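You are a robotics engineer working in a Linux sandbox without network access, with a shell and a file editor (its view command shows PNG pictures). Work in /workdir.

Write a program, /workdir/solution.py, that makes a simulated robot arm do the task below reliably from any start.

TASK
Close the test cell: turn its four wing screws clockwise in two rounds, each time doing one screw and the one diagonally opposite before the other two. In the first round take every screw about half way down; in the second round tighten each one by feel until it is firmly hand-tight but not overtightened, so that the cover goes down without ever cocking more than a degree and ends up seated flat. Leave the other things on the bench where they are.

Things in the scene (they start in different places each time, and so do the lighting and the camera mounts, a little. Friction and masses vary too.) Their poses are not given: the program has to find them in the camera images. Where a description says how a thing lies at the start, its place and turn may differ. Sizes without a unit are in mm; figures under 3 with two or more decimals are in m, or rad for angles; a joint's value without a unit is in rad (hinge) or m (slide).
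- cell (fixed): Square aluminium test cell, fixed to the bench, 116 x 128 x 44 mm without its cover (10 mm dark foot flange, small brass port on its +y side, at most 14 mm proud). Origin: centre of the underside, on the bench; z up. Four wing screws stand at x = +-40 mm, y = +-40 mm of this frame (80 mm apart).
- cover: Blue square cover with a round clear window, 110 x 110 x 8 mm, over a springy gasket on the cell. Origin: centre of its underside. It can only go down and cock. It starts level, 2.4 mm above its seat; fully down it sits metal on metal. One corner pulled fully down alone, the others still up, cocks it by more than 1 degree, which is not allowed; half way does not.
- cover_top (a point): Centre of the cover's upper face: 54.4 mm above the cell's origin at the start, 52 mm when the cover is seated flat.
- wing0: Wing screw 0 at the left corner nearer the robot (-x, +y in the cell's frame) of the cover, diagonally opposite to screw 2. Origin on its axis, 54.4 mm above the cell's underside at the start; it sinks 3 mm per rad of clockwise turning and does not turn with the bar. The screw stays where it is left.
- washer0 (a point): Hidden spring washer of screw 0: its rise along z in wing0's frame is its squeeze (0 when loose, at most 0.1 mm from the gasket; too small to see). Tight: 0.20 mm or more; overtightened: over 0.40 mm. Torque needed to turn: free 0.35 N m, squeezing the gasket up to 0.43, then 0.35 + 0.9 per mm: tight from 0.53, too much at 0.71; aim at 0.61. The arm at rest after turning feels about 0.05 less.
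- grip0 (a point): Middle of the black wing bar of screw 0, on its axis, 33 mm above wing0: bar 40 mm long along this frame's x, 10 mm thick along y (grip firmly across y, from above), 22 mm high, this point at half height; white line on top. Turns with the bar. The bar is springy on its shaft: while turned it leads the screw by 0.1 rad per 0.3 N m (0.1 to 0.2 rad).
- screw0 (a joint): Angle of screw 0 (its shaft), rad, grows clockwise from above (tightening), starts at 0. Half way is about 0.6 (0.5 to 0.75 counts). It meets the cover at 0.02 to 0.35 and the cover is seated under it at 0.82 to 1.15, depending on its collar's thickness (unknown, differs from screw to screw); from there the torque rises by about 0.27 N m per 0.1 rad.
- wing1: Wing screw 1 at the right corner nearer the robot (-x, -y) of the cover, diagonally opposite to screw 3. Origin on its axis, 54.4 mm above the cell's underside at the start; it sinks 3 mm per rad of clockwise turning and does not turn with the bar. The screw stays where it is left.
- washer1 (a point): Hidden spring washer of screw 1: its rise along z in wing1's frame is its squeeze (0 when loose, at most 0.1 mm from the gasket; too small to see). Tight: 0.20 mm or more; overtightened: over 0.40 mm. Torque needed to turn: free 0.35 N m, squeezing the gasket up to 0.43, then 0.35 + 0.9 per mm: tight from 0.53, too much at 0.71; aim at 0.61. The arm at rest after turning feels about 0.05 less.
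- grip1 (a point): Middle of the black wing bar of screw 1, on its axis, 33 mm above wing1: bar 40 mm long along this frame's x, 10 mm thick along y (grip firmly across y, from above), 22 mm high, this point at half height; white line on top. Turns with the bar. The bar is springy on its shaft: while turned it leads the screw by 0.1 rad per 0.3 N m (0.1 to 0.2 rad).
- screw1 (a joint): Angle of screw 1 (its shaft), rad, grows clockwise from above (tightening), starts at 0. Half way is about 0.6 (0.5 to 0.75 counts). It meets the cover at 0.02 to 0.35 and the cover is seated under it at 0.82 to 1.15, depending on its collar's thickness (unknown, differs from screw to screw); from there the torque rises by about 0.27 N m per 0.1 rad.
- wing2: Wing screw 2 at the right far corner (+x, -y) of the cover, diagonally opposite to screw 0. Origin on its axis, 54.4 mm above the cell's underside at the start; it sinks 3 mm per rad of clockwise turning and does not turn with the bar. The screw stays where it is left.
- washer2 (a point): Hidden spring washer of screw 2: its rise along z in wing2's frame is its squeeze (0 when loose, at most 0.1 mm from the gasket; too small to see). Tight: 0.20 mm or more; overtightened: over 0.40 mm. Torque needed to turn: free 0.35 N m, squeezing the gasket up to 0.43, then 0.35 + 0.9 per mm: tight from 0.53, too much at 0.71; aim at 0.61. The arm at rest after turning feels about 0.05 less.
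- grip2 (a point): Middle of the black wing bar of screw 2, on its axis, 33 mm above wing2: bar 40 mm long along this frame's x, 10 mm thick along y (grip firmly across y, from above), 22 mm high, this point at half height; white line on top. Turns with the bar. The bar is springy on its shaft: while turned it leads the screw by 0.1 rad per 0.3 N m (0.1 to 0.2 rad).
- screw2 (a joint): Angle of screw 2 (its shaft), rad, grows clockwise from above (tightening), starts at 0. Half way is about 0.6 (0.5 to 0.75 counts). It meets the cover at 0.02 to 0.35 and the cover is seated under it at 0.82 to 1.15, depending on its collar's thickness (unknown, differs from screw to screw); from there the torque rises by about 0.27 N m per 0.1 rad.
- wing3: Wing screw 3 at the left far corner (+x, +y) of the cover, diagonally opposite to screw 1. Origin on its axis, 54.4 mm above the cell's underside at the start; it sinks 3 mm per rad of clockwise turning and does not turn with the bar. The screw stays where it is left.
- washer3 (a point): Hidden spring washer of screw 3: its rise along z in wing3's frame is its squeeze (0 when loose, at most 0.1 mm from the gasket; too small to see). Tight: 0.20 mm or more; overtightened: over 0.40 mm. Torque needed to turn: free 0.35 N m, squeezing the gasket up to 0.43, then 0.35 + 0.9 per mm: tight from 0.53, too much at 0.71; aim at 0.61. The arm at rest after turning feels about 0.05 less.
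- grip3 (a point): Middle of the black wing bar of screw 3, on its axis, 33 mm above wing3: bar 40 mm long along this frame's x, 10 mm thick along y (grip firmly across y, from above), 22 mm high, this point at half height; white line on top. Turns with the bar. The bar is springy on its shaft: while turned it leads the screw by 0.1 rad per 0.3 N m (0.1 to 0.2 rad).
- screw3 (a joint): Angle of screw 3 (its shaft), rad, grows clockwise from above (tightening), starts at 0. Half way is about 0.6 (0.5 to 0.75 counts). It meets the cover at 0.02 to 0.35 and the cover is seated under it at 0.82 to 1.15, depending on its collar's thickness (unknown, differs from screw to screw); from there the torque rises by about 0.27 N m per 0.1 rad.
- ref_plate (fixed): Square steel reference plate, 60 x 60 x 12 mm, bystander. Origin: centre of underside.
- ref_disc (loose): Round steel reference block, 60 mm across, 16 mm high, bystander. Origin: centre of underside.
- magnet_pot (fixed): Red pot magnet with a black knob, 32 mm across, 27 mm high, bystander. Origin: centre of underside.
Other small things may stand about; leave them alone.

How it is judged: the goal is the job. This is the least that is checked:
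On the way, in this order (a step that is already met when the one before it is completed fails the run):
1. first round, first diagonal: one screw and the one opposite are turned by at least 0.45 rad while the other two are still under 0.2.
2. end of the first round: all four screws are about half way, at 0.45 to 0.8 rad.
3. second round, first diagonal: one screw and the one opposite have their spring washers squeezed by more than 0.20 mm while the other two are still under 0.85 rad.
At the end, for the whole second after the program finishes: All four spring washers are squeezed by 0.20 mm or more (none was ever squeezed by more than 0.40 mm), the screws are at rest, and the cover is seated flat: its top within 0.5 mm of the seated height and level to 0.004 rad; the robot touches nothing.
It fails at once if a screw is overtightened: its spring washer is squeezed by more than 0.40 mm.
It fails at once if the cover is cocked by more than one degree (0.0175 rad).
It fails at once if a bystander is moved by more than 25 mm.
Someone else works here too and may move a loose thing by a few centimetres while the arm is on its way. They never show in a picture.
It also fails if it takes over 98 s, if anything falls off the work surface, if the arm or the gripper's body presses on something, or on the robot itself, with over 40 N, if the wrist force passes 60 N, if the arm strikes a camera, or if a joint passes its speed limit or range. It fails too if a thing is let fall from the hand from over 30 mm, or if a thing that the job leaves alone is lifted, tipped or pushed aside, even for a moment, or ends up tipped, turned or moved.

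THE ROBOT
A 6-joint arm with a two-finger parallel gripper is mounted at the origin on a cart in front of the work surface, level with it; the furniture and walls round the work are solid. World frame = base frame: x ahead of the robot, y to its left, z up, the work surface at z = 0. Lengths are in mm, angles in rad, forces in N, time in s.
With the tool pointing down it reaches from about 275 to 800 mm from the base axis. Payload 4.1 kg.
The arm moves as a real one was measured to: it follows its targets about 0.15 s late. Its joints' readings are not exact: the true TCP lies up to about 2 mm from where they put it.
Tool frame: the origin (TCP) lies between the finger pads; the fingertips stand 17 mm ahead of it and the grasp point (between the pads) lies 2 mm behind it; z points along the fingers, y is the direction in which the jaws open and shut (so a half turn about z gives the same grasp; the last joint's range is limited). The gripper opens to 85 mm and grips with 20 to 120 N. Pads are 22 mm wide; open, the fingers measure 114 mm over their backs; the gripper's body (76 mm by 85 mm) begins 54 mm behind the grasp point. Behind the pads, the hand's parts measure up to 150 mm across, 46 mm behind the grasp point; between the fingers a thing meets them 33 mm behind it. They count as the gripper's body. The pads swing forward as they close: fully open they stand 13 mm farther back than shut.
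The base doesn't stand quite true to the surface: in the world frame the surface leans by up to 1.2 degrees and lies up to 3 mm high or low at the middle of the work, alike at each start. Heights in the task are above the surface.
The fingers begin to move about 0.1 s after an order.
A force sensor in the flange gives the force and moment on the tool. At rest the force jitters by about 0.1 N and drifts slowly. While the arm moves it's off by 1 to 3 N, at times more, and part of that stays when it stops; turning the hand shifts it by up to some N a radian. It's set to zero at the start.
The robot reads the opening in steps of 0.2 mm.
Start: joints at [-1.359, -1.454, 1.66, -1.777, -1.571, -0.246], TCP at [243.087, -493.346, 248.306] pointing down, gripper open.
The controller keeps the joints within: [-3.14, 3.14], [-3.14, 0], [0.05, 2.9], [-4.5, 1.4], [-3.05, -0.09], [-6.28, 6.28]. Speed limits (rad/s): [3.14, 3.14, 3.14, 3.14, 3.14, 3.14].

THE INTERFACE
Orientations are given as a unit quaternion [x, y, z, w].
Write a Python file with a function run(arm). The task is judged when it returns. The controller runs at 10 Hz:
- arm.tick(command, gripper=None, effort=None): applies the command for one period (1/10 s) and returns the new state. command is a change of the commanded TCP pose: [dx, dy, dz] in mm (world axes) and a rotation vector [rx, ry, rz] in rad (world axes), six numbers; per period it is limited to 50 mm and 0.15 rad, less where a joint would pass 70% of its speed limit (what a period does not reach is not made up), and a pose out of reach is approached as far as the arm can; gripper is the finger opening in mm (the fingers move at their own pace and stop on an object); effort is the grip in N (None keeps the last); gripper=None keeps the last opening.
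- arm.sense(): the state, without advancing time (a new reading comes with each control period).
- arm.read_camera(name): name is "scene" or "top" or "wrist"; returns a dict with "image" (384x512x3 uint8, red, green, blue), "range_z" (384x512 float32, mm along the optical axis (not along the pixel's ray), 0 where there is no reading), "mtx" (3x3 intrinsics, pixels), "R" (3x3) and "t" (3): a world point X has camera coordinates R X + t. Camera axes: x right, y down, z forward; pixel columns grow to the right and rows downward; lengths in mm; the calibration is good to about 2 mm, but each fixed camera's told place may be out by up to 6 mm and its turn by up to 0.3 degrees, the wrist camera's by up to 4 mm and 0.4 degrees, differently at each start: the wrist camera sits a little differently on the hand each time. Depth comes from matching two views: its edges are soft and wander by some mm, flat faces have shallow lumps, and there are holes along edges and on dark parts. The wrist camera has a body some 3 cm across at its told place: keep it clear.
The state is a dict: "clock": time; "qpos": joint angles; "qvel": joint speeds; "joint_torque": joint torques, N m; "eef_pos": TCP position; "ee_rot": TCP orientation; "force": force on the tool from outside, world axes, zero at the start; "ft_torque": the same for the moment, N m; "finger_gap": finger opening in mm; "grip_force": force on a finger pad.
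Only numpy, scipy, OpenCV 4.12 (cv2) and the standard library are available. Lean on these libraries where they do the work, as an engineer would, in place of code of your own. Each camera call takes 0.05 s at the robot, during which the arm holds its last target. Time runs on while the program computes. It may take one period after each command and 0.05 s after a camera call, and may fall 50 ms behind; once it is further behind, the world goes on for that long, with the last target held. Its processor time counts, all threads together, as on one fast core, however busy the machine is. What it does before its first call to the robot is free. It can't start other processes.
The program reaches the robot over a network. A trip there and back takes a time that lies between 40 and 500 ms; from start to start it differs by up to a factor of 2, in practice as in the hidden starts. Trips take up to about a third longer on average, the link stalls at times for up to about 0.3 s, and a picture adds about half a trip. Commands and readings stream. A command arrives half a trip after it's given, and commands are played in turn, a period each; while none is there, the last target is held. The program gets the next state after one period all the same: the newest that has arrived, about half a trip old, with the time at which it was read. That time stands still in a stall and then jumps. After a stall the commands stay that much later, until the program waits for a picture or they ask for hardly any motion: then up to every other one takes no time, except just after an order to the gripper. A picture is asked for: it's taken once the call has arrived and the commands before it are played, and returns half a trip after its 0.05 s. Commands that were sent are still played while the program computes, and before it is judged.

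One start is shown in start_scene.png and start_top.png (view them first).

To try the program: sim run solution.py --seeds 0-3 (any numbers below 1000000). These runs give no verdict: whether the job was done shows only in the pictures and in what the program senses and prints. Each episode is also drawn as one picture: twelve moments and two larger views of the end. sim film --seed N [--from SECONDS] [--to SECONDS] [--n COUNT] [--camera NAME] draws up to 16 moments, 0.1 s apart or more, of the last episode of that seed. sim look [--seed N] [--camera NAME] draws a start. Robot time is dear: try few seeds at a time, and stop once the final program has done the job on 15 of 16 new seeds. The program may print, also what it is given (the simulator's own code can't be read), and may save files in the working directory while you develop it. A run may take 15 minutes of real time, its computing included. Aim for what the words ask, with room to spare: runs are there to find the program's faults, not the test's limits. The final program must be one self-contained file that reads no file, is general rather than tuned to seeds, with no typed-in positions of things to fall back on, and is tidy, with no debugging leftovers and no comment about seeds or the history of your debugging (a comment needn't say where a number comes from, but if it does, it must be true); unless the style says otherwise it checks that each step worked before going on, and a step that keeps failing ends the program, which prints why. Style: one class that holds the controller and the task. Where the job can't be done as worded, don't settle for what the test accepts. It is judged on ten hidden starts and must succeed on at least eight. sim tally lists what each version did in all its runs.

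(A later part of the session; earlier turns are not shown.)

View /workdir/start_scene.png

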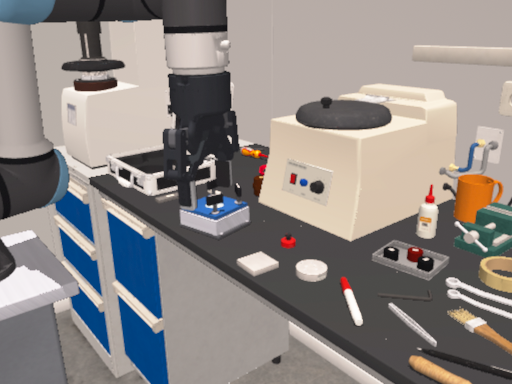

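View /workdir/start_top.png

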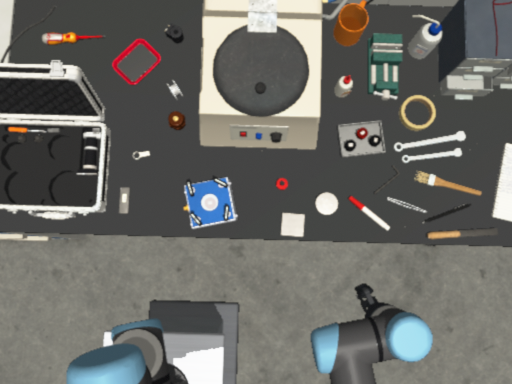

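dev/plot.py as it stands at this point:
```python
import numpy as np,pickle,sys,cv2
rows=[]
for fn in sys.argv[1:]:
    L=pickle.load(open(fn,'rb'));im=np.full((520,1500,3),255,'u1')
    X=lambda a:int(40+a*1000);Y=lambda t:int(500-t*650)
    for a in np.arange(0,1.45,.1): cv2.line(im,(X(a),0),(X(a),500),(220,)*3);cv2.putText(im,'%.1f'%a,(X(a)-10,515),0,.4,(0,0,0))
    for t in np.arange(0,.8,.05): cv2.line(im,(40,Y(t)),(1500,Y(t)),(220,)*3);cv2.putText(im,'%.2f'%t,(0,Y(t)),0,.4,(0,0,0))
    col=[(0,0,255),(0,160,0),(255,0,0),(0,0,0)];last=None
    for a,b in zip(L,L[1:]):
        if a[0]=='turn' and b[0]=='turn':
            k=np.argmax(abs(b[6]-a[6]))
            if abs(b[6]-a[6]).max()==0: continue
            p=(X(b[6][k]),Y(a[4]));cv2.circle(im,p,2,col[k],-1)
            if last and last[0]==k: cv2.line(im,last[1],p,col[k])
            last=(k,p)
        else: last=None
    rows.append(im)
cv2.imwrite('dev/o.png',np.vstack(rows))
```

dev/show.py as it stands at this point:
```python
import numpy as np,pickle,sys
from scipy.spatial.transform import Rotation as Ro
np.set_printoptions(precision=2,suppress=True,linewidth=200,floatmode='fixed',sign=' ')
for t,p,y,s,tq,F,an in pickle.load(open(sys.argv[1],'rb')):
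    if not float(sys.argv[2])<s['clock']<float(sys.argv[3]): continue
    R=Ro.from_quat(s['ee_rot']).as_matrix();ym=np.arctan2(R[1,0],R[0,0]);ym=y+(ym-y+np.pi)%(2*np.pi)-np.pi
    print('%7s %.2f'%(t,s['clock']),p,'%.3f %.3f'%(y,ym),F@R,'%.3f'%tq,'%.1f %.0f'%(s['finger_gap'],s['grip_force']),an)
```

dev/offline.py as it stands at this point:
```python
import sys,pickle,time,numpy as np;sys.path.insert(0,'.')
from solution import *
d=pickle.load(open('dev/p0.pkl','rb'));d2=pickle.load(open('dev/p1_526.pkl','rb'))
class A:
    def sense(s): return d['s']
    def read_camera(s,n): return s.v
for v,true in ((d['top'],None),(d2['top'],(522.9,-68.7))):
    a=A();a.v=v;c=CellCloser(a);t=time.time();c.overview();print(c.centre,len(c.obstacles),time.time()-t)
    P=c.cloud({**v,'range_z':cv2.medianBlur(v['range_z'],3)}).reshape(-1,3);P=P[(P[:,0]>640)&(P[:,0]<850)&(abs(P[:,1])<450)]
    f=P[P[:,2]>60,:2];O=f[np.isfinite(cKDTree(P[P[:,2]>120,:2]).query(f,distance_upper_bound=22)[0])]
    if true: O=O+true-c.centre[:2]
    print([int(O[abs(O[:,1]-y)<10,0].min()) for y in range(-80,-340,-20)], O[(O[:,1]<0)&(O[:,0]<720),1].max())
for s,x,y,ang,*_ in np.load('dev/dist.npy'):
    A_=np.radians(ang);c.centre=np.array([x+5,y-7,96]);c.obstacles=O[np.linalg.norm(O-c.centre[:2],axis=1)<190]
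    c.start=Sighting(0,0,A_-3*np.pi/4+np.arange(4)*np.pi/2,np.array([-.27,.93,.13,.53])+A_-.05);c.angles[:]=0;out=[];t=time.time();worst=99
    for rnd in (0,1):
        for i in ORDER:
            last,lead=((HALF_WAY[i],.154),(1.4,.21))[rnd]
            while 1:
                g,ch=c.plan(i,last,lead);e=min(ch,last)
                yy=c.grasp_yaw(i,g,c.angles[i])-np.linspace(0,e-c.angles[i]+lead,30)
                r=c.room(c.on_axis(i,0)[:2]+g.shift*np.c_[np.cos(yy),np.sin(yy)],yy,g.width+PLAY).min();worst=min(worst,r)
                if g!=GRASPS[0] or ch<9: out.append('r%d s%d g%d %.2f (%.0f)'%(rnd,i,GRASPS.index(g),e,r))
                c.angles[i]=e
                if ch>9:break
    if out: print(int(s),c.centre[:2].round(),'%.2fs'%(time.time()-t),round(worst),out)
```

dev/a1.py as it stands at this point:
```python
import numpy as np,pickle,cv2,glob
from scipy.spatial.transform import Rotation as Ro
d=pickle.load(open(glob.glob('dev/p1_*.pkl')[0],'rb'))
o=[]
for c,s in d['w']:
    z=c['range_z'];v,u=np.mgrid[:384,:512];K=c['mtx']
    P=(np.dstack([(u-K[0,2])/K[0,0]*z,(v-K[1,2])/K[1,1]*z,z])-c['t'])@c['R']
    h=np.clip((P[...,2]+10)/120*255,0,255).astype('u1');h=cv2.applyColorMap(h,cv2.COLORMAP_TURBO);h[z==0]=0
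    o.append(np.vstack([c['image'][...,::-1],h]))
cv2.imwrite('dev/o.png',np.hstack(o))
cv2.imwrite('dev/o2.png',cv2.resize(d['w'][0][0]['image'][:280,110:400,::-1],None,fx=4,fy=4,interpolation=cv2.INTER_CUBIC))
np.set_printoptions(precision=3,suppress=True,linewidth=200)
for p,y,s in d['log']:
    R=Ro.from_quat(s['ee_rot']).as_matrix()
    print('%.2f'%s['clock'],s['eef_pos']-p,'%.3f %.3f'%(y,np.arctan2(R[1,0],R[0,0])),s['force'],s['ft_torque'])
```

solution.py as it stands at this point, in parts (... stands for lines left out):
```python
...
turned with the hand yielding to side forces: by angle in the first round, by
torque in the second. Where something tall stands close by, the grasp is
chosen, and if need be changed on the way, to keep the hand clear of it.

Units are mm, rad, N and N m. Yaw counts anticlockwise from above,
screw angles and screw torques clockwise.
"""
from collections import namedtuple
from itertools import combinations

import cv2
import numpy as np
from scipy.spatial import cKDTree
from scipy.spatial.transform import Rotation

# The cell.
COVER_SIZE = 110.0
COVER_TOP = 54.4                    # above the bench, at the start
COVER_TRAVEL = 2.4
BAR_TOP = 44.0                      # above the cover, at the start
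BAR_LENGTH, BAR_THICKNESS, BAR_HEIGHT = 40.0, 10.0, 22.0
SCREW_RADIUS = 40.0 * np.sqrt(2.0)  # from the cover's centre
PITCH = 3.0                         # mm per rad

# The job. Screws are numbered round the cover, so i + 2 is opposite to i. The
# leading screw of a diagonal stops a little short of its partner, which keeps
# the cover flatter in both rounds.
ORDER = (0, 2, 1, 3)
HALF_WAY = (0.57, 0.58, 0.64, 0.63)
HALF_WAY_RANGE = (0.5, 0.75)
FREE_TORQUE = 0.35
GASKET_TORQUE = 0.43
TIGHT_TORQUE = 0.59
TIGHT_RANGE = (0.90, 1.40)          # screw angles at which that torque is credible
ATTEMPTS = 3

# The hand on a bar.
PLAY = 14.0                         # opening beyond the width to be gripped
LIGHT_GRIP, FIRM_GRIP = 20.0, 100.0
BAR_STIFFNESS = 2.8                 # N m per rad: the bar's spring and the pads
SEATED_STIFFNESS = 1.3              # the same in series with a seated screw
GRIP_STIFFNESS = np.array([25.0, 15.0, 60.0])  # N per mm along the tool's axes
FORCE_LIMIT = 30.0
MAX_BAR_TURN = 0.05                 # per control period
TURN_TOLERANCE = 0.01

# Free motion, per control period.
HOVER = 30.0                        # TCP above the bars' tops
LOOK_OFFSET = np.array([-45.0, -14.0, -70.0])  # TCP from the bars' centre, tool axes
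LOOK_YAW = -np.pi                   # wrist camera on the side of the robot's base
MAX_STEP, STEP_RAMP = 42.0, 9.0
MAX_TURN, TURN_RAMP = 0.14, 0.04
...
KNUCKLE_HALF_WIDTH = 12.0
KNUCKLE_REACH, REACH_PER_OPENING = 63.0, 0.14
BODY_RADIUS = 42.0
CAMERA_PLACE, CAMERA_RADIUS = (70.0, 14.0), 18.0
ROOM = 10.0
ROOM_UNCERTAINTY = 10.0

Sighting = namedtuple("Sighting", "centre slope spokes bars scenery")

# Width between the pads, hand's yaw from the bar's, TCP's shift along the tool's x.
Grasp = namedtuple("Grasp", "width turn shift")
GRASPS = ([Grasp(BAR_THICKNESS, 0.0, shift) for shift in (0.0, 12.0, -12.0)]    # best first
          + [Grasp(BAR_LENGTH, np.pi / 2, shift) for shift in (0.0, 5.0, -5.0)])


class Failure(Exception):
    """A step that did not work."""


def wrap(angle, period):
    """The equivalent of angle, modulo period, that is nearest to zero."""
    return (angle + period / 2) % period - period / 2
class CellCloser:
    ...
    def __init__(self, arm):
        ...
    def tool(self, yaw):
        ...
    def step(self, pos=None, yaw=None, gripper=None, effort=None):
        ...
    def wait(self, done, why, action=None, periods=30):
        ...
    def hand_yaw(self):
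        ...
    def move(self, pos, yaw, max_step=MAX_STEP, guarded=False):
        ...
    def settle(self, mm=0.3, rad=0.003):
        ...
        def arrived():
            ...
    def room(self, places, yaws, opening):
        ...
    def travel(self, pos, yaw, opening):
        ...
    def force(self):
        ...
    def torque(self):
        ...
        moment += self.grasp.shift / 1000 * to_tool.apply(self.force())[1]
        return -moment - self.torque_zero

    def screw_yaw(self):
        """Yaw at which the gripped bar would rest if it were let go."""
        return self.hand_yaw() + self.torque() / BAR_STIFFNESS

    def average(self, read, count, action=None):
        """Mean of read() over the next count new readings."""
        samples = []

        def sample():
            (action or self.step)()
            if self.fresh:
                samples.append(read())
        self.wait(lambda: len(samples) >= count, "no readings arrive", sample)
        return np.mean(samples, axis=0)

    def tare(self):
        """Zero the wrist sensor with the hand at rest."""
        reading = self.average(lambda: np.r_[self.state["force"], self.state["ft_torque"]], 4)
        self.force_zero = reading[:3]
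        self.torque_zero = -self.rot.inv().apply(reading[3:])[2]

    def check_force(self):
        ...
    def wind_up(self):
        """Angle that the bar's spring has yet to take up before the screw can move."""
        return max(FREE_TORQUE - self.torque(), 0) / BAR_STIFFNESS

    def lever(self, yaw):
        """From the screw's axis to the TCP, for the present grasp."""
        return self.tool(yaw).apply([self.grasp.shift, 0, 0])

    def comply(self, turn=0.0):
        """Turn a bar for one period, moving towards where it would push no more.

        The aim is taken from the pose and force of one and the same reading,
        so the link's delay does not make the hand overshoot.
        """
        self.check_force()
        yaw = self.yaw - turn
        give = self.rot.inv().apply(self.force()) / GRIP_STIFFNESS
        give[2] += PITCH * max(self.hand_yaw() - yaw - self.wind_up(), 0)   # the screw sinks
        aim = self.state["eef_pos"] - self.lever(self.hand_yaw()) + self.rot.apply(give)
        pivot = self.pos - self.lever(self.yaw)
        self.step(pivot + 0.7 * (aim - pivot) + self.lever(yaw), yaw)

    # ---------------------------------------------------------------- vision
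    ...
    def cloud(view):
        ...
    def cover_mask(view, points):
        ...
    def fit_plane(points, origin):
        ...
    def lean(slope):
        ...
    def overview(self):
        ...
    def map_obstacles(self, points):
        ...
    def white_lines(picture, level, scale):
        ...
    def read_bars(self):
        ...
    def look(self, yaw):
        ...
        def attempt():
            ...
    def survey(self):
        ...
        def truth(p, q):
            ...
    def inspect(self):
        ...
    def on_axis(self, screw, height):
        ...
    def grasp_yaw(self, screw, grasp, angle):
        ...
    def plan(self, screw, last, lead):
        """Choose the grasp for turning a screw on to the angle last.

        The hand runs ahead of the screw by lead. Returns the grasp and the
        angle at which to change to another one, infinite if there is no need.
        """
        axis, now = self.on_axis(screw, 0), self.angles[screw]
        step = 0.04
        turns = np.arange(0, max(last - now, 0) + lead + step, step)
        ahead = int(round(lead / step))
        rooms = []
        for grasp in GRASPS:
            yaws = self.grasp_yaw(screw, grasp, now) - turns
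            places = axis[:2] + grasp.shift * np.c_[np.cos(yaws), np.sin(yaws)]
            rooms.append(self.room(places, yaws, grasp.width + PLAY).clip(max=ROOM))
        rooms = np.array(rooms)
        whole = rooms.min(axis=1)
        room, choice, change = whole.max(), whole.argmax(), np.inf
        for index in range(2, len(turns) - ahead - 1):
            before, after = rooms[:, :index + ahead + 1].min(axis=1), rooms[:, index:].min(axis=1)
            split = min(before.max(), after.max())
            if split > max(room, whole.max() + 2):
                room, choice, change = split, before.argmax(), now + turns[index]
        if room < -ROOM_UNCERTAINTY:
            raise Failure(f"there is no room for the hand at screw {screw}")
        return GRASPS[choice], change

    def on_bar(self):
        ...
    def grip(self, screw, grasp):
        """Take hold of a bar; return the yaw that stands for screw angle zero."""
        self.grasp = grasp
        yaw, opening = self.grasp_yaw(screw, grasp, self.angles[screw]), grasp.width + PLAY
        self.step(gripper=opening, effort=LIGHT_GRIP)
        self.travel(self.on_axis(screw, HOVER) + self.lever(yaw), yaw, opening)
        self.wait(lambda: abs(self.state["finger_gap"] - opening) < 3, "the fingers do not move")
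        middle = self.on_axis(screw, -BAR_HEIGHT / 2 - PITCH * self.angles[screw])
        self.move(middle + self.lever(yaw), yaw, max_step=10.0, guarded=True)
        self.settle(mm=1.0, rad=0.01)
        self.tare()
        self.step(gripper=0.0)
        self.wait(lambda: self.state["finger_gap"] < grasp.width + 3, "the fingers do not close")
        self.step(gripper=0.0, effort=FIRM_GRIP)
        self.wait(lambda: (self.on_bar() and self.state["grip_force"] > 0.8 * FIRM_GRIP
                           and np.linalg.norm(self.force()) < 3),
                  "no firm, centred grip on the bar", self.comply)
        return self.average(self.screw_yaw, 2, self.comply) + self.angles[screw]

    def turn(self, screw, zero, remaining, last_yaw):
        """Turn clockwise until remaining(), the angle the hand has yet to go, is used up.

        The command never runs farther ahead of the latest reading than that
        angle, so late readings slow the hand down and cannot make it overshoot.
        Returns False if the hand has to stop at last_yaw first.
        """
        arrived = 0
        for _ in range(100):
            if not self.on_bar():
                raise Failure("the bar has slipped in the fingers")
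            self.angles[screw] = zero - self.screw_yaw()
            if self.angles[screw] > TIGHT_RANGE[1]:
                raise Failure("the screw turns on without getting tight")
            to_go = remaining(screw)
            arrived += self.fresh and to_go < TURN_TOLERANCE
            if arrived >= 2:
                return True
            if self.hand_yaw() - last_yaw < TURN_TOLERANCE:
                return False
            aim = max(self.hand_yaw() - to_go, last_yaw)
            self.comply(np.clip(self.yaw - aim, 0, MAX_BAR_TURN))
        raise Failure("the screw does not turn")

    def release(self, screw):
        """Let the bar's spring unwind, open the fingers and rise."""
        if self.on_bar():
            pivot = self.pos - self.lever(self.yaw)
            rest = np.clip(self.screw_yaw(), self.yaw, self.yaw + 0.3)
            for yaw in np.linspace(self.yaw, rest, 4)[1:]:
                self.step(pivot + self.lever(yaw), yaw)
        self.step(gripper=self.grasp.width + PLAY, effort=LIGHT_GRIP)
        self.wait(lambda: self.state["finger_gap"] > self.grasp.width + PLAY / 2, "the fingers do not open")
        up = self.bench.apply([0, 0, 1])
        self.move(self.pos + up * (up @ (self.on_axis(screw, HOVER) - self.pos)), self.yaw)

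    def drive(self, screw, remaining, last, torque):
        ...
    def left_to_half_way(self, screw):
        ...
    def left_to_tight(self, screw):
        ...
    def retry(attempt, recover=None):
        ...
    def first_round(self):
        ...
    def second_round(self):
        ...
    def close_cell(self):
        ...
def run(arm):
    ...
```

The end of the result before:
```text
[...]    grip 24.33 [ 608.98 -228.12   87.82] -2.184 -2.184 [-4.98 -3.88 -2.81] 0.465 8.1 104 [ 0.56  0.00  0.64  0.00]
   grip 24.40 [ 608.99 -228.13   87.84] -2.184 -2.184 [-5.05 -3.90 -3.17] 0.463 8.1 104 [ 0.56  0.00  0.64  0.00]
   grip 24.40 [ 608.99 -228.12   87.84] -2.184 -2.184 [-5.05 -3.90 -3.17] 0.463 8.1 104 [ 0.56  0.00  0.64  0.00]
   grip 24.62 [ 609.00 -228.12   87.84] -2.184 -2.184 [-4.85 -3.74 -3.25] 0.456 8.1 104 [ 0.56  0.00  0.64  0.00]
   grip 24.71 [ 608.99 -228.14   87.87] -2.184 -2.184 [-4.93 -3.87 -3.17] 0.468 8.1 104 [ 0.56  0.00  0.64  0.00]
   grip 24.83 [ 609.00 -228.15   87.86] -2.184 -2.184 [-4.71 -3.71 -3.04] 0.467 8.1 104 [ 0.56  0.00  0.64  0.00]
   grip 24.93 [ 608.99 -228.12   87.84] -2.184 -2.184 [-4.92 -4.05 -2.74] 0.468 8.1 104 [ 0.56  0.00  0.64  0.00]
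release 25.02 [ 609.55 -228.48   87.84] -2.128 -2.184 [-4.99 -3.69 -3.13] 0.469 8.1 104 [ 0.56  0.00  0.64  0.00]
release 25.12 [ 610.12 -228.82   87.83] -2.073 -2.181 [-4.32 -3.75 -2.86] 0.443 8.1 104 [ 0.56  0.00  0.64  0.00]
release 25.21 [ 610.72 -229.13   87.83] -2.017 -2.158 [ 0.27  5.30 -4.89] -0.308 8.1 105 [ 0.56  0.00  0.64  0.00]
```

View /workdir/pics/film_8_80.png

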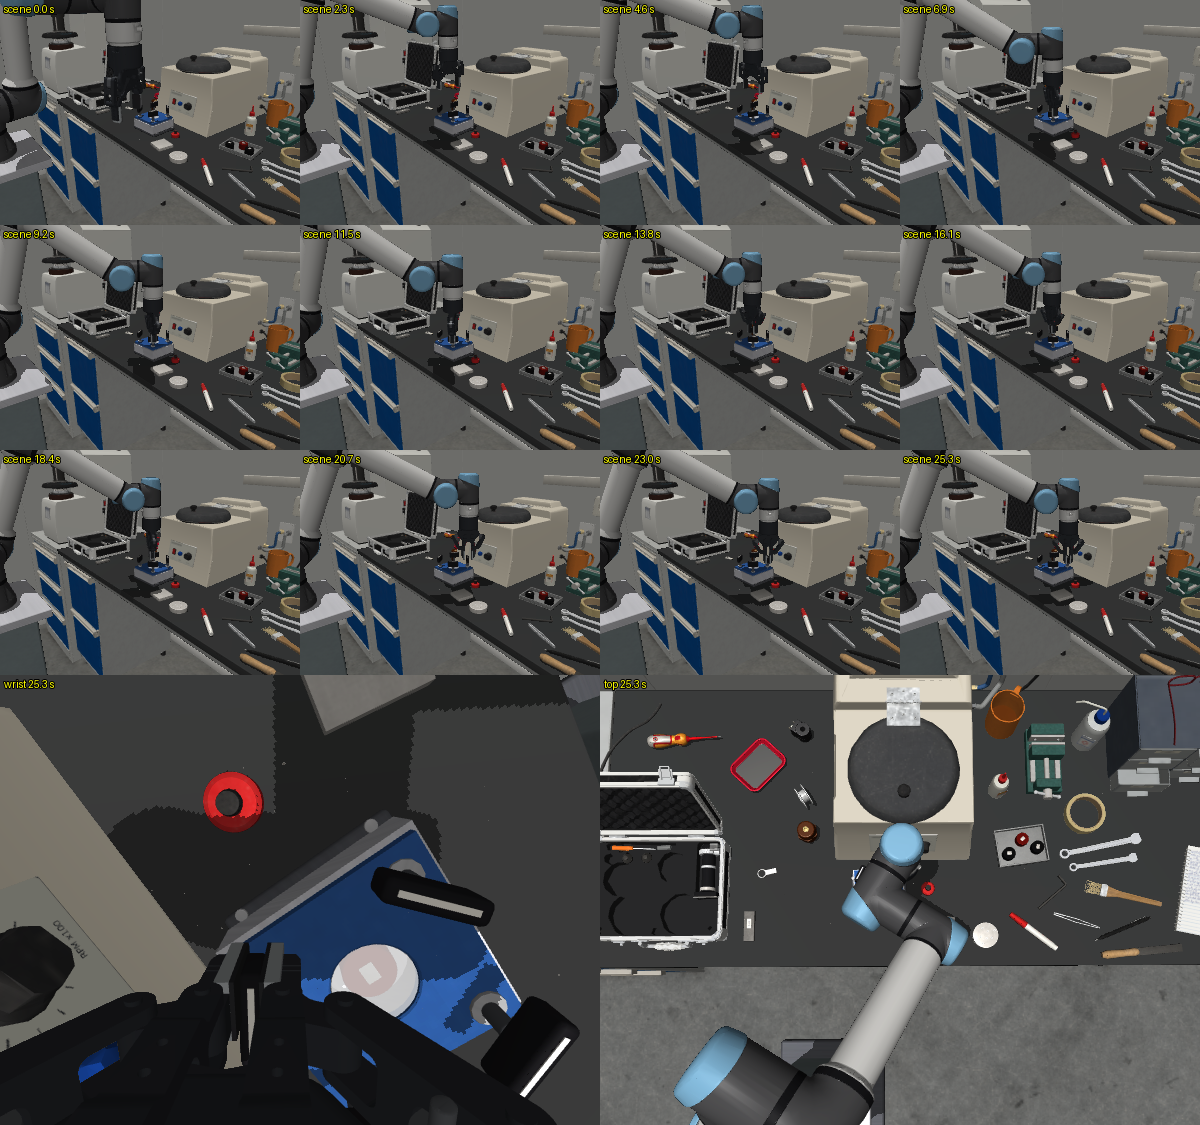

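```bash
cd /workdir; python3 - <<'E'
s=open('solution.py').read()
def rep(a,b):
    global s
    assert s.count(a)==1,a
    s=s.replace(a,b)
def between(a,b,new):
    global s
    i,j=s.index(a),s.index(b);s=s[:i]+new+s[j:]
rep("TIGHT_TORQUE = 0.59","TIGHT_TORQUE = 0.61")
rep("(0.90, 1.40)","(0.90, 1.42)")
rep("SEATED_STIFFNESS = 1.3 ","SEATED_STIFFNESS = 1.15")
rep("PLAY = 14.0 ","PAD_WIDTH = 22.0\nPLAY = 14.0 ")
between("# Width between the pads,","class Failure",'''
class Grasp(NamedTuple):
    """A way to hold a bar."""
    width: float = BAR_THICKNESS    # between the pads
    turn: float = 0.0               # hand's yaw from the bar's
    shift: float = 0.0              # TCP from the screw's axis, along the tool's x
    head_start: float = 0.0         # the hand comes down turned on by this; closing brings the bar round

    @property
    def opening(self):
        return self.width / np.cos(self.head_start) + PAD_WIDTH * np.tan(self.head_start) + PLAY


# In order of preference.
GRASPS = (Grasp(), Grasp(shift=12.0), Grasp(shift=-12.0),
          Grasp(head_start=0.3), Grasp(head_start=0.55),
          *(Grasp(BAR_LENGTH, np.pi / 2, shift) for shift in (0.0, 5.0, -5.0)))


''')
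rep('''Sighting = namedtuple("Sighting", "centre slope spokes bars scenery")
''','''
class Sighting(NamedTuple):
    """What one wrist picture shows."""
    centre: np.ndarray      # of the four bars' tops
    slope: np.ndarray       # of the bench along x and y
    spokes: np.ndarray      # direction from the centre to each screw
    bars: np.ndarray        # direction of each bar, modulo pi
    scenery: np.ndarray     # points on everything but the hand
''')
rep("from collections import namedtuple\nfrom itertools import combinations\n","from itertools import combinations\nfrom typing import NamedTuple\n")
rep("def comply(self, turn=0.0):","def comply(self, turn=0.0, gripper=None, effort=None):")
rep("+ self.lever(yaw), yaw)\n\n    # ---------------------------------------------------------------- vision","+ self.lever(yaw), yaw, gripper, effort)\n\n    # ---------------------------------------------------------------- vision")
rep('''        """Zero the wrist sensor with the hand at rest."""
''','''        """Zero the wrist sensor with the hand at rest and free."""
        if np.linalg.norm(self.force()) > 12 or abs(self.torque()) > 0.15:
            raise Failure("the open hand touches something")
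''')
rep('''        rooms = []
        for grasp in GRASPS:
            yaws = self.grasp_yaw(screw, grasp, now) - turns
''','''        grasps = [g for g in GRASPS if not g.head_start or now + g.head_start < min(HALF_WAY)]
        rooms = []
        for grasp in grasps:
            yaws = self.grasp_yaw(screw, grasp, now) - turns.clip(grasp.head_start)
''')
rep("self.room(places, yaws, grasp.width + PLAY)","self.room(places, yaws, grasp.opening)")
rep("return GRASPS[choice], change","return grasps[choice], change")
rep('''        yaw, opening = self.grasp_yaw(screw, grasp, self.angles[screw]), grasp.width + PLAY
''','''        square = self.grasp_yaw(screw, grasp, self.angles[screw])
        yaw, opening = square - grasp.head_start, grasp.opening
''')
rep('''        self.tare()
''','''        self.tare()
        for gap in np.arange(opening - PLAY, grasp.width, -2.5):    # only with a head start
            self.comply(gripper=gap, effort=FIRM_GRIP)
''')
rep("        return self.average(self.screw_yaw, 2, self.comply) + self.angles[screw]\n","        return square + self.angles[screw]\n")
between("    def average(","    def tare(","")
rep('''        reading = self.average(lambda: np.r_[self.state["force"], self.state["ft_torque"]], 4)
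''','''        samples = []

        def sample():
            self.step()
            if self.fresh:
                samples.append(np.r_[self.state["force"], self.state["ft_torque"]])
        self.wait(lambda: len(samples) >= 5, "no readings arrive", sample)
        reading = np.mean(samples, axis=0)
''')
rep("arrived += self.fresh and to_go < TURN_TOLERANCE","arrived += self.fresh and to_go <= 0")
rep("aim = max(self.hand_yaw() - to_go, last_yaw)","aim = max(self.hand_yaw() - to_go - TURN_TOLERANCE, last_yaw)")
rep("HALF_WAY = (0.57, 0.58, 0.64, 0.63)","HALF_WAY = (0.56, 0.57, 0.63, 0.62)")
open('solution.py','w').write(s)
t=open('dev/tail.py').read()
t=t.replace("c.angles[i]+lead,30)","c.angles[i]+lead,30).clip(g.head_start)").replace("g.width+PLAY","g.opening")
open('dev/tail.py','w').write(t)
t=open('dev/offline.py').read()
t=t.replace("c.angles[i]+lead,30)","c.angles[i]+lead,30).clip(g.head_start)").replace("g.width+PLAY","g.opening").replace("len(c.obstacles),","").replace(".05);c.angles",".05,0);c.angles")
open('dev/offline.py','w').write(t)
E
python3 dev/offline.py; rm dev/log_*; (cat solution.py; sed 's/EXTRA/pass/' dev/tail.py) > dev/t.py; sim run dev/t.py --seeds 80; python3 dev/plot.py dev/log_*
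```

View /workdir/dev/o.png

```text
[535.24487305 -40.1102066   90.85509718] 0.01250147819519043
[665, 667, 667, 667, 667, 665, 666, 663, 663, 660, 659, 664, 669] -70.21999056074857
[527.94012451 -66.13358307  95.52876007] 0.0074884891510009766
[681, 676, 669, 667, 670, 669, 664, 664, 664, 663, 659, 661, 667] -82.72503335077613
3 [ 569. -121.] 0.15s 11 ['r0 s1 g4 0.57 (17)', 'r1 s2 g1 1.40 (14)']
8 [ 555. -130.] 0.12s 19 ['r0 s1 g4 0.57 (19)']
14 [ 562. -168.] 0.21s 12 ['r0 s1 g4 0.57 (12)']
25 [ 575. -128.] 0.22s 10 ['r0 s1 g3 0.57 (11)', 'r1 s2 g1 1.07 (12)', 'r1 s2 g6 1.40 (11)', 'r1 s1 g1 1.40 (10)']
28 [661.  65.] 0.08s 12 ['r1 s2 g5 1.40 (12)']
43 [ 562. -105.] 0.11s 15 ['r0 s1 g4 0.57 (15)']
46 [ 553. -151.] 0.13s 16 ['r0 s1 g1 0.57 (16)']
53 [ 564. -192.] 0.24s 1 ['r0 s1 g4 0.57 (1)', 'r1 s2 g1 1.40 (14)', 'r1 s1 g1 1.40 (11)']
62 [ 565. -190.] 0.25s 4 ['r0 s2 g1 0.63 (17)', 'r0 s1 g1 0.57 (16)', 'r1 s2 g1 0.79 (5)', 'r1 s2 g6 1.40 (4)', 'r1 s1 g1 1.40 (18)']
70 [ 546. -133.] 0.11s 13 ['r0 s1 g1 0.57 (13)']
71 [ 565. -140.] 0.16s 10 ['r0 s1 g4 0.57 (18)']
76 [ 555. -119.] 0.11s 13 ['r0 s1 g1 0.57 (13)']
80 [ 574. -180.] 0.28s 7 ['r0 s1 g4 0.57 (7)', 'r1 s2 g1 0.99 (7)', 'r1 s2 g6 1.40 (7)', 'r1 s1 g1 1.40 (13)']
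89 [ 549. -169.] 0.14s 13 ['r1 s2 g5 1.40 (15)']
98 [663.  31.] 0.11s 2 ['r0 s1 g5 0.57 (28)']
101 [576. -84.] 0.12s 10 ['r0 s1 g4 0.57 (10)', 'r1 s1 g1 1.40 (20)']
108 [ 558. -147.] 0.18s 11 ['r1 s2 g0 0.71 (21)', 'r1 s2 g6 1.40 (11)']
113 [ 565. -123.] 0.13s 13 ['r0 s1 g4 0.57 (19)']
118 [ 565. -130.] 0.15s 12 ['r1 s2 g1 0.87 (18)', 'r1 s2 g6 1.40 (12)']
seed 80: ran (70.88 s)
  peaks (forces smoothed over 0.04 s; joint_speed as a share of its limit): {'wrist_N': 7.79, 'joint_speed': 0.48}
  printed:
     seen 2.4 [ 576.19 -181.91   98.42] [-0.94 -0.68] -2.301 [-0.241  0.957  0.156  0.556]
     seen 5.3 [ 571.77 -183.1    98.38] [-0.73 -0.93] -2.303 [-0.245  0.958  0.158  0.552]
    trying again: the open hand touches something
     seen 8.7 [ 571.82 -183.15   98.46] [-0.72 -0.93] -2.3 [-0.241  0.957  0.156  0.553]
    screw 0 at 0.57 rad, 0.40 N m
      plan 15.0 2 Grasp(width=10.0, turn=0.0, shift=12.0, head_start=0.0) inf room 18.8 [ 611. -138.   97.] 4096
    screw 2 at 0.64 rad, 0.39 N m
      plan 21.5 1 Grasp(width=10.0, turn=0.0, shift=0.0, head_start=0.55) inf room 5.6 [ 615. -218.   98.] 4096
    screw 1 at 0.59 rad, 0.35 N m
    screw 3 at 0.64 rad, 0.33 N m
     seen 34.7 [ 571.43 -183.34   97.13] [-0.72 -0.94] -2.297 [-0.811  0.42  -0.467 -0.071]
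    first round, angles seen: [0.57 0.54 0.63 0.62]
    screw 0 at 1.11 rad, 0.62 N m
      plan 41.7 2 Grasp(width=10.0, turn=0.0, shift=12.0, head_start=0.0) 0.95 room 1.0 [ 611. -138.   97.] 4096
    screw 2 at 0.97 rad, 0.53 N m
      plan 48.1 2 Grasp(width=40.0, turn=1.5707963267948966, shift=5.0, head_start=0.0) inf room 3.1 [ 611. -138.   97.] 4096
    screw 2 at 1.08 rad, 0.63 N m
      plan 54.4 1 Grasp(width=10.0, turn=0.0, shift=12.0, head_start=0.0) inf room 8.8 [ 615. -218.   98.] 4096
    screw 1 at 1.32 rad, 0.63 N m
    screw 3 at 1.33 rad, 0.61 N m
     seen 69.2 [ 571.35 -183.11   96.16] [-0.73 -0.95] -2.3 [-1.369 -0.343 -0.892 -0.774]
    second round, angles seen: [1.12 1.3  1.05 1.33] cover down by 2.2 mm
    closed 69.225
seed 80 drawn, picture: /workdir/pics/film_9_80.png
1 run
```

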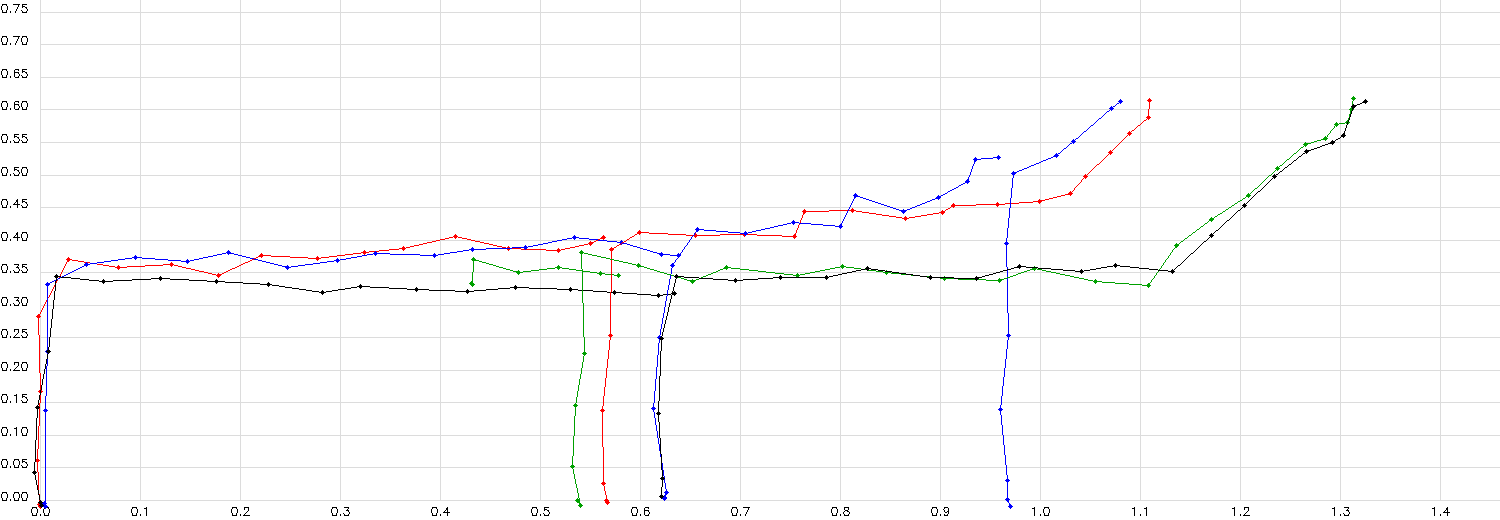

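```bash
cd /workdir; cat > dev/bias.py <<'E'
import numpy as np,pickle,sys,cv2
from scipy.spatial.transform import Rotation as Ro
rows=[]
for fn in sys.argv[1:]:
    L=pickle.load(open(fn,'rb'));im=np.full((400,1500,3),255,'u1')
    X=lambda a:int(40+(a+5.5)*320);Y=lambda t:int(200-t*1000)
    for a in np.arange(-5.5,-1,.5): cv2.line(im,(X(a),0),(X(a),400),(220,)*3);cv2.putText(im,'%.1f'%a,(X(a)-10,395),0,.4,(0,0,0))
    for t in np.arange(-.2,.2,.05): cv2.line(im,(40,Y(t)),(1500,Y(t)),(220,)*3);cv2.putText(im,'%.2f'%t,(0,Y(t)),0,.4,(0,0,0))
    for t,p,y,s,tq,F,an in L:
        if s['grip_force']>0: continue
        R=Ro.from_quat(s['ee_rot']).as_matrix();ym=np.arctan2(R[1,0],R[0,0]);ym=y+(ym-y+np.pi)%(2*np.pi)-np.pi
        col=cv2.applyColorMap(np.uint8([[s['clock']*3.5]]),cv2.COLORMAP_TURBO)[0,0].tolist()
        cv2.circle(im,(X(ym),Y(-(s['ft_torque']@R)[2])),4 if abs(s['qvel']).max()<.03 else 1,col,-1)
    rows.append(im)
cv2.imwrite('dev/o2.png',np.vstack(rows))
E
python3 dev/bias.py dev/log_*; python3 dev/show.py dev/log_57* 5.4 8
```

View /workdir/dev/o2.png

```text
   grip 5.62 [ 618.57 -190.52  165.42] -3.142 -3.142 [-2.39  2.28  0.32] -0.141 85.4 0 [ 0.00  0.00  0.00  0.00]
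   grip 5.72 [ 611.70 -193.14  162.44] -3.162 -3.142 [-2.18  1.98  0.14] -0.137 85.4 0 [ 0.00  0.00  0.00  0.00]
   grip 5.80 [ 597.95 -198.36  156.49] -3.203 -3.142 [-3.14  2.31 -0.15] -0.131 76.5 0 [ 0.00  0.00  0.00  0.00]
   grip 5.93 [ 577.33 -206.21  147.56] -3.264 -3.158 [-3.95  2.56 -0.75] -0.158 57.8 0 [ 0.00  0.00  0.00  0.00]
   grip 6.02 [ 556.71 -214.05  138.63] -3.325 -3.184 [-4.22  2.21 -1.03] -0.159 45.3 0 [ 0.00  0.00  0.00  0.00]
   grip 6.12 [ 542.97 -219.28  132.68] -3.366 -3.236 [-3.78  3.30  0.96] -0.159 28.3 0 [ 0.00  0.00  0.00  0.00]
   grip 6.22 [ 536.09 -221.89  129.70] -3.387 -3.291 [-2.85  1.64  0.54] -0.153 24.1 0 [ 0.00  0.00  0.00  0.00]
   grip 6.33 [ 535.96 -222.02  122.02] -3.387 -3.340 [-2.28  2.18 -0.03] -0.171 24.1 0 [ 0.00  0.00  0.00  0.00]
   grip 6.42 [ 535.82 -222.15  113.48] -3.387 -3.366 [-2.27  2.15  0.03] -0.159 24.1 0 [ 0.00  0.00  0.00  0.00]
   grip 6.53 [ 535.68 -222.29  104.94] -3.387 -3.381 [-2.76  2.43 -0.91] -0.174 24.1 0 [ 0.00  0.00  0.00  0.00]
   grip 6.62 [ 535.54 -222.43   96.40] -3.387 -3.385 [-2.15  2.62 -0.54] -0.149 24.1 0 [ 0.00  0.00  0.00  0.00]
   grip 6.73 [ 535.41 -222.55   88.71] -3.387 -3.386 [-2.81  2.49 -0.11] -0.145 24.1 0 [ 0.00  0.00  0.00  0.00]
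   grip 6.80 [ 535.41 -222.55   88.71] -3.387 -3.387 [-2.52  2.38  0.16] -0.157 24.1 0 [ 0.00  0.00  0.00  0.00]
   grip 6.92 [ 535.41 -222.55   88.71] -3.387 -3.387 [-2.65  2.44  0.61] -0.162 24.1 0 [ 0.00  0.00  0.00  0.00]
   grip 7.03 [ 535.41 -222.55   88.71] -3.387 -3.387 [-3.13  3.07 -0.09] -0.158 24.1 0 [ 0.00  0.00  0.00  0.00]
   grip 7.13 [ 535.41 -222.55   88.71] -3.387 -3.387 [-2.64  2.60  0.01] -0.161 24.1 0 [ 0.00  0.00  0.00  0.00]
release 7.22 [ 535.41 -222.55   88.71] -3.387 -3.387 [-2.49  2.58 -0.01] -0.151 24.1 0 [ 0.00  0.00  0.00  0.00]
release 7.33 [ 535.52 -222.44   95.54] -3.387 -3.387 [-2.68  2.61 -0.15] -0.155 24.1 0 [ 0.00  0.00  0.00  0.00]
release 7.42 [ 535.75 -222.22  109.21] -3.387 -3.387 [-2.65  2.32  0.39] -0.154 24.1 0 [ 0.00  0.00  0.00  0.00]
release 7.53 [ 535.98 -222.00  122.87] -3.387 -3.387 [-2.95  2.81  0.30] -0.162 24.1 0 [ 0.00  0.00  0.00  0.00]
release 7.63 [ 536.09 -221.89  129.70] -3.387 -3.387 [-3.24  2.07  0.87] -0.165 24.1 0 [ 0.00  0.00  0.00  0.00]
        7.72 [ 543.05 -219.50  132.88] -3.366 -3.387 [-2.52  1.89 -0.13] -0.144 24.1 0 [ 0.00  0.00  0.00  0.00]
        7.83 [ 556.96 -214.72  139.24] -3.325 -3.386 [-2.24  1.71 -0.49] -0.163 24.1 0 [ 0.00  0.00  0.00  0.00]
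        7.93 [ 577.82 -207.54  148.78] -3.264 -3.374 [-2.03  1.57 -0.46] -0.164 24.1 0 [ 0.00  0.00  0.00  0.00]
        7.98 [ 598.68 -200.36  158.32] -3.203 -3.361 [-1.80  1.84  0.06] -0.157 24.1 0 [ 0.00  0.00  0.00  0.00]
        7.98 [ 612.59 -195.58  164.67] -3.162 -3.361 [-1.80  1.84  0.06] -0.157 24.1 0 [ 0.00  0.00  0.00  0.00]
```

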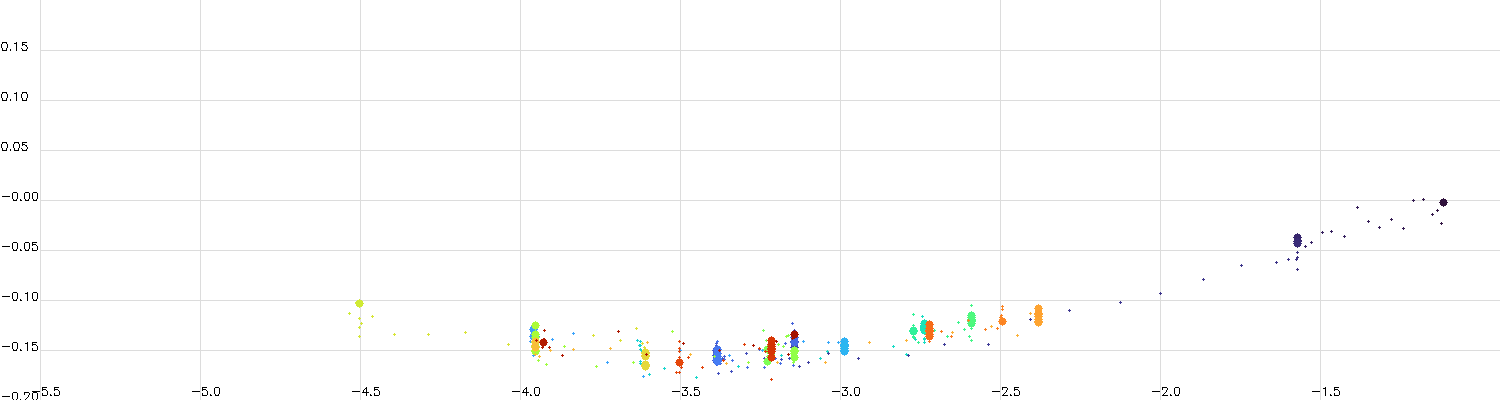

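```bash
cd /workdir; cat > dev/fit.py <<'E'
import numpy as np,pickle,sys
from scipy.spatial.transform import Rotation as Ro
np.set_printoptions(precision=3,suppress=True,linewidth=200)
for fn in sys.argv[1:]:
    D=[]
    for t,p,y,s,tq,F,an in pickle.load(open(fn,'rb')):
        if s['grip_force']>0 or s['clock']<2.2: continue
        R=Ro.from_quat(s['ee_rot']).as_matrix();ym=np.arctan2(R[1,0],R[0,0]);ym=y+(ym-y+np.pi)%(2*np.pi)-np.pi
        D.append([s['clock'],ym,s['qpos'][5],abs(s['qvel']).max(),-(s['ft_torque']@R)[2],*s['force'],*(s['force']@R)[:2]])
    D=np.array(D);late=(D[:,0]>35)&(D[:,3]<.1)
    for nm,a in(('yaw',D[:,1]),('q6',D[:,2])):
        A=np.c_[np.ones(len(D)),np.cos(a),np.sin(a)];k=D[:,0]<35
        x=np.linalg.lstsq(A[k],D[k,4:],rcond=None)[0];r=D[:,4:]-A@x
        print(nm,x[:,0],r[k].std(0),r[late].std(0));print([(round(float(y),1),round(float(r[late&(D[:,1].round(1)==y),0].mean()),3)) for y in np.unique(D[late,1].round(1))])
E
python3 dev/fit.py dev/log_*
```

```text
yaw [-0.079  0.071 -0.026] [0.009 0.44  0.398 0.385 0.428 0.41 ] [0.008 0.199 0.214 0.277 0.194 0.231]
[(-4.5, 0.016), (-4.0, 0.004), (-3.9, 0.008), (-3.6, -0.006), (-3.5, -0.01), (-3.2, 0.004), (-3.1, 0.005), (-2.7, 0.002), (-2.5, 0.001), (-2.4, -0.003)]
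q6 [-0.076  0.077 -0.015] [0.01  0.439 0.415 0.384 0.434 0.406] [0.009 0.21  0.238 0.277 0.227 0.235]
[(-4.5, 0.02), (-4.0, 0.003), (-3.9, 0.006), (-3.6, -0.007), (-3.5, -0.011), (-3.2, 0.005), (-3.1, 0.006), (-2.7, -0.0), (-2.5, 0.006), (-2.4, 0.002)]
```

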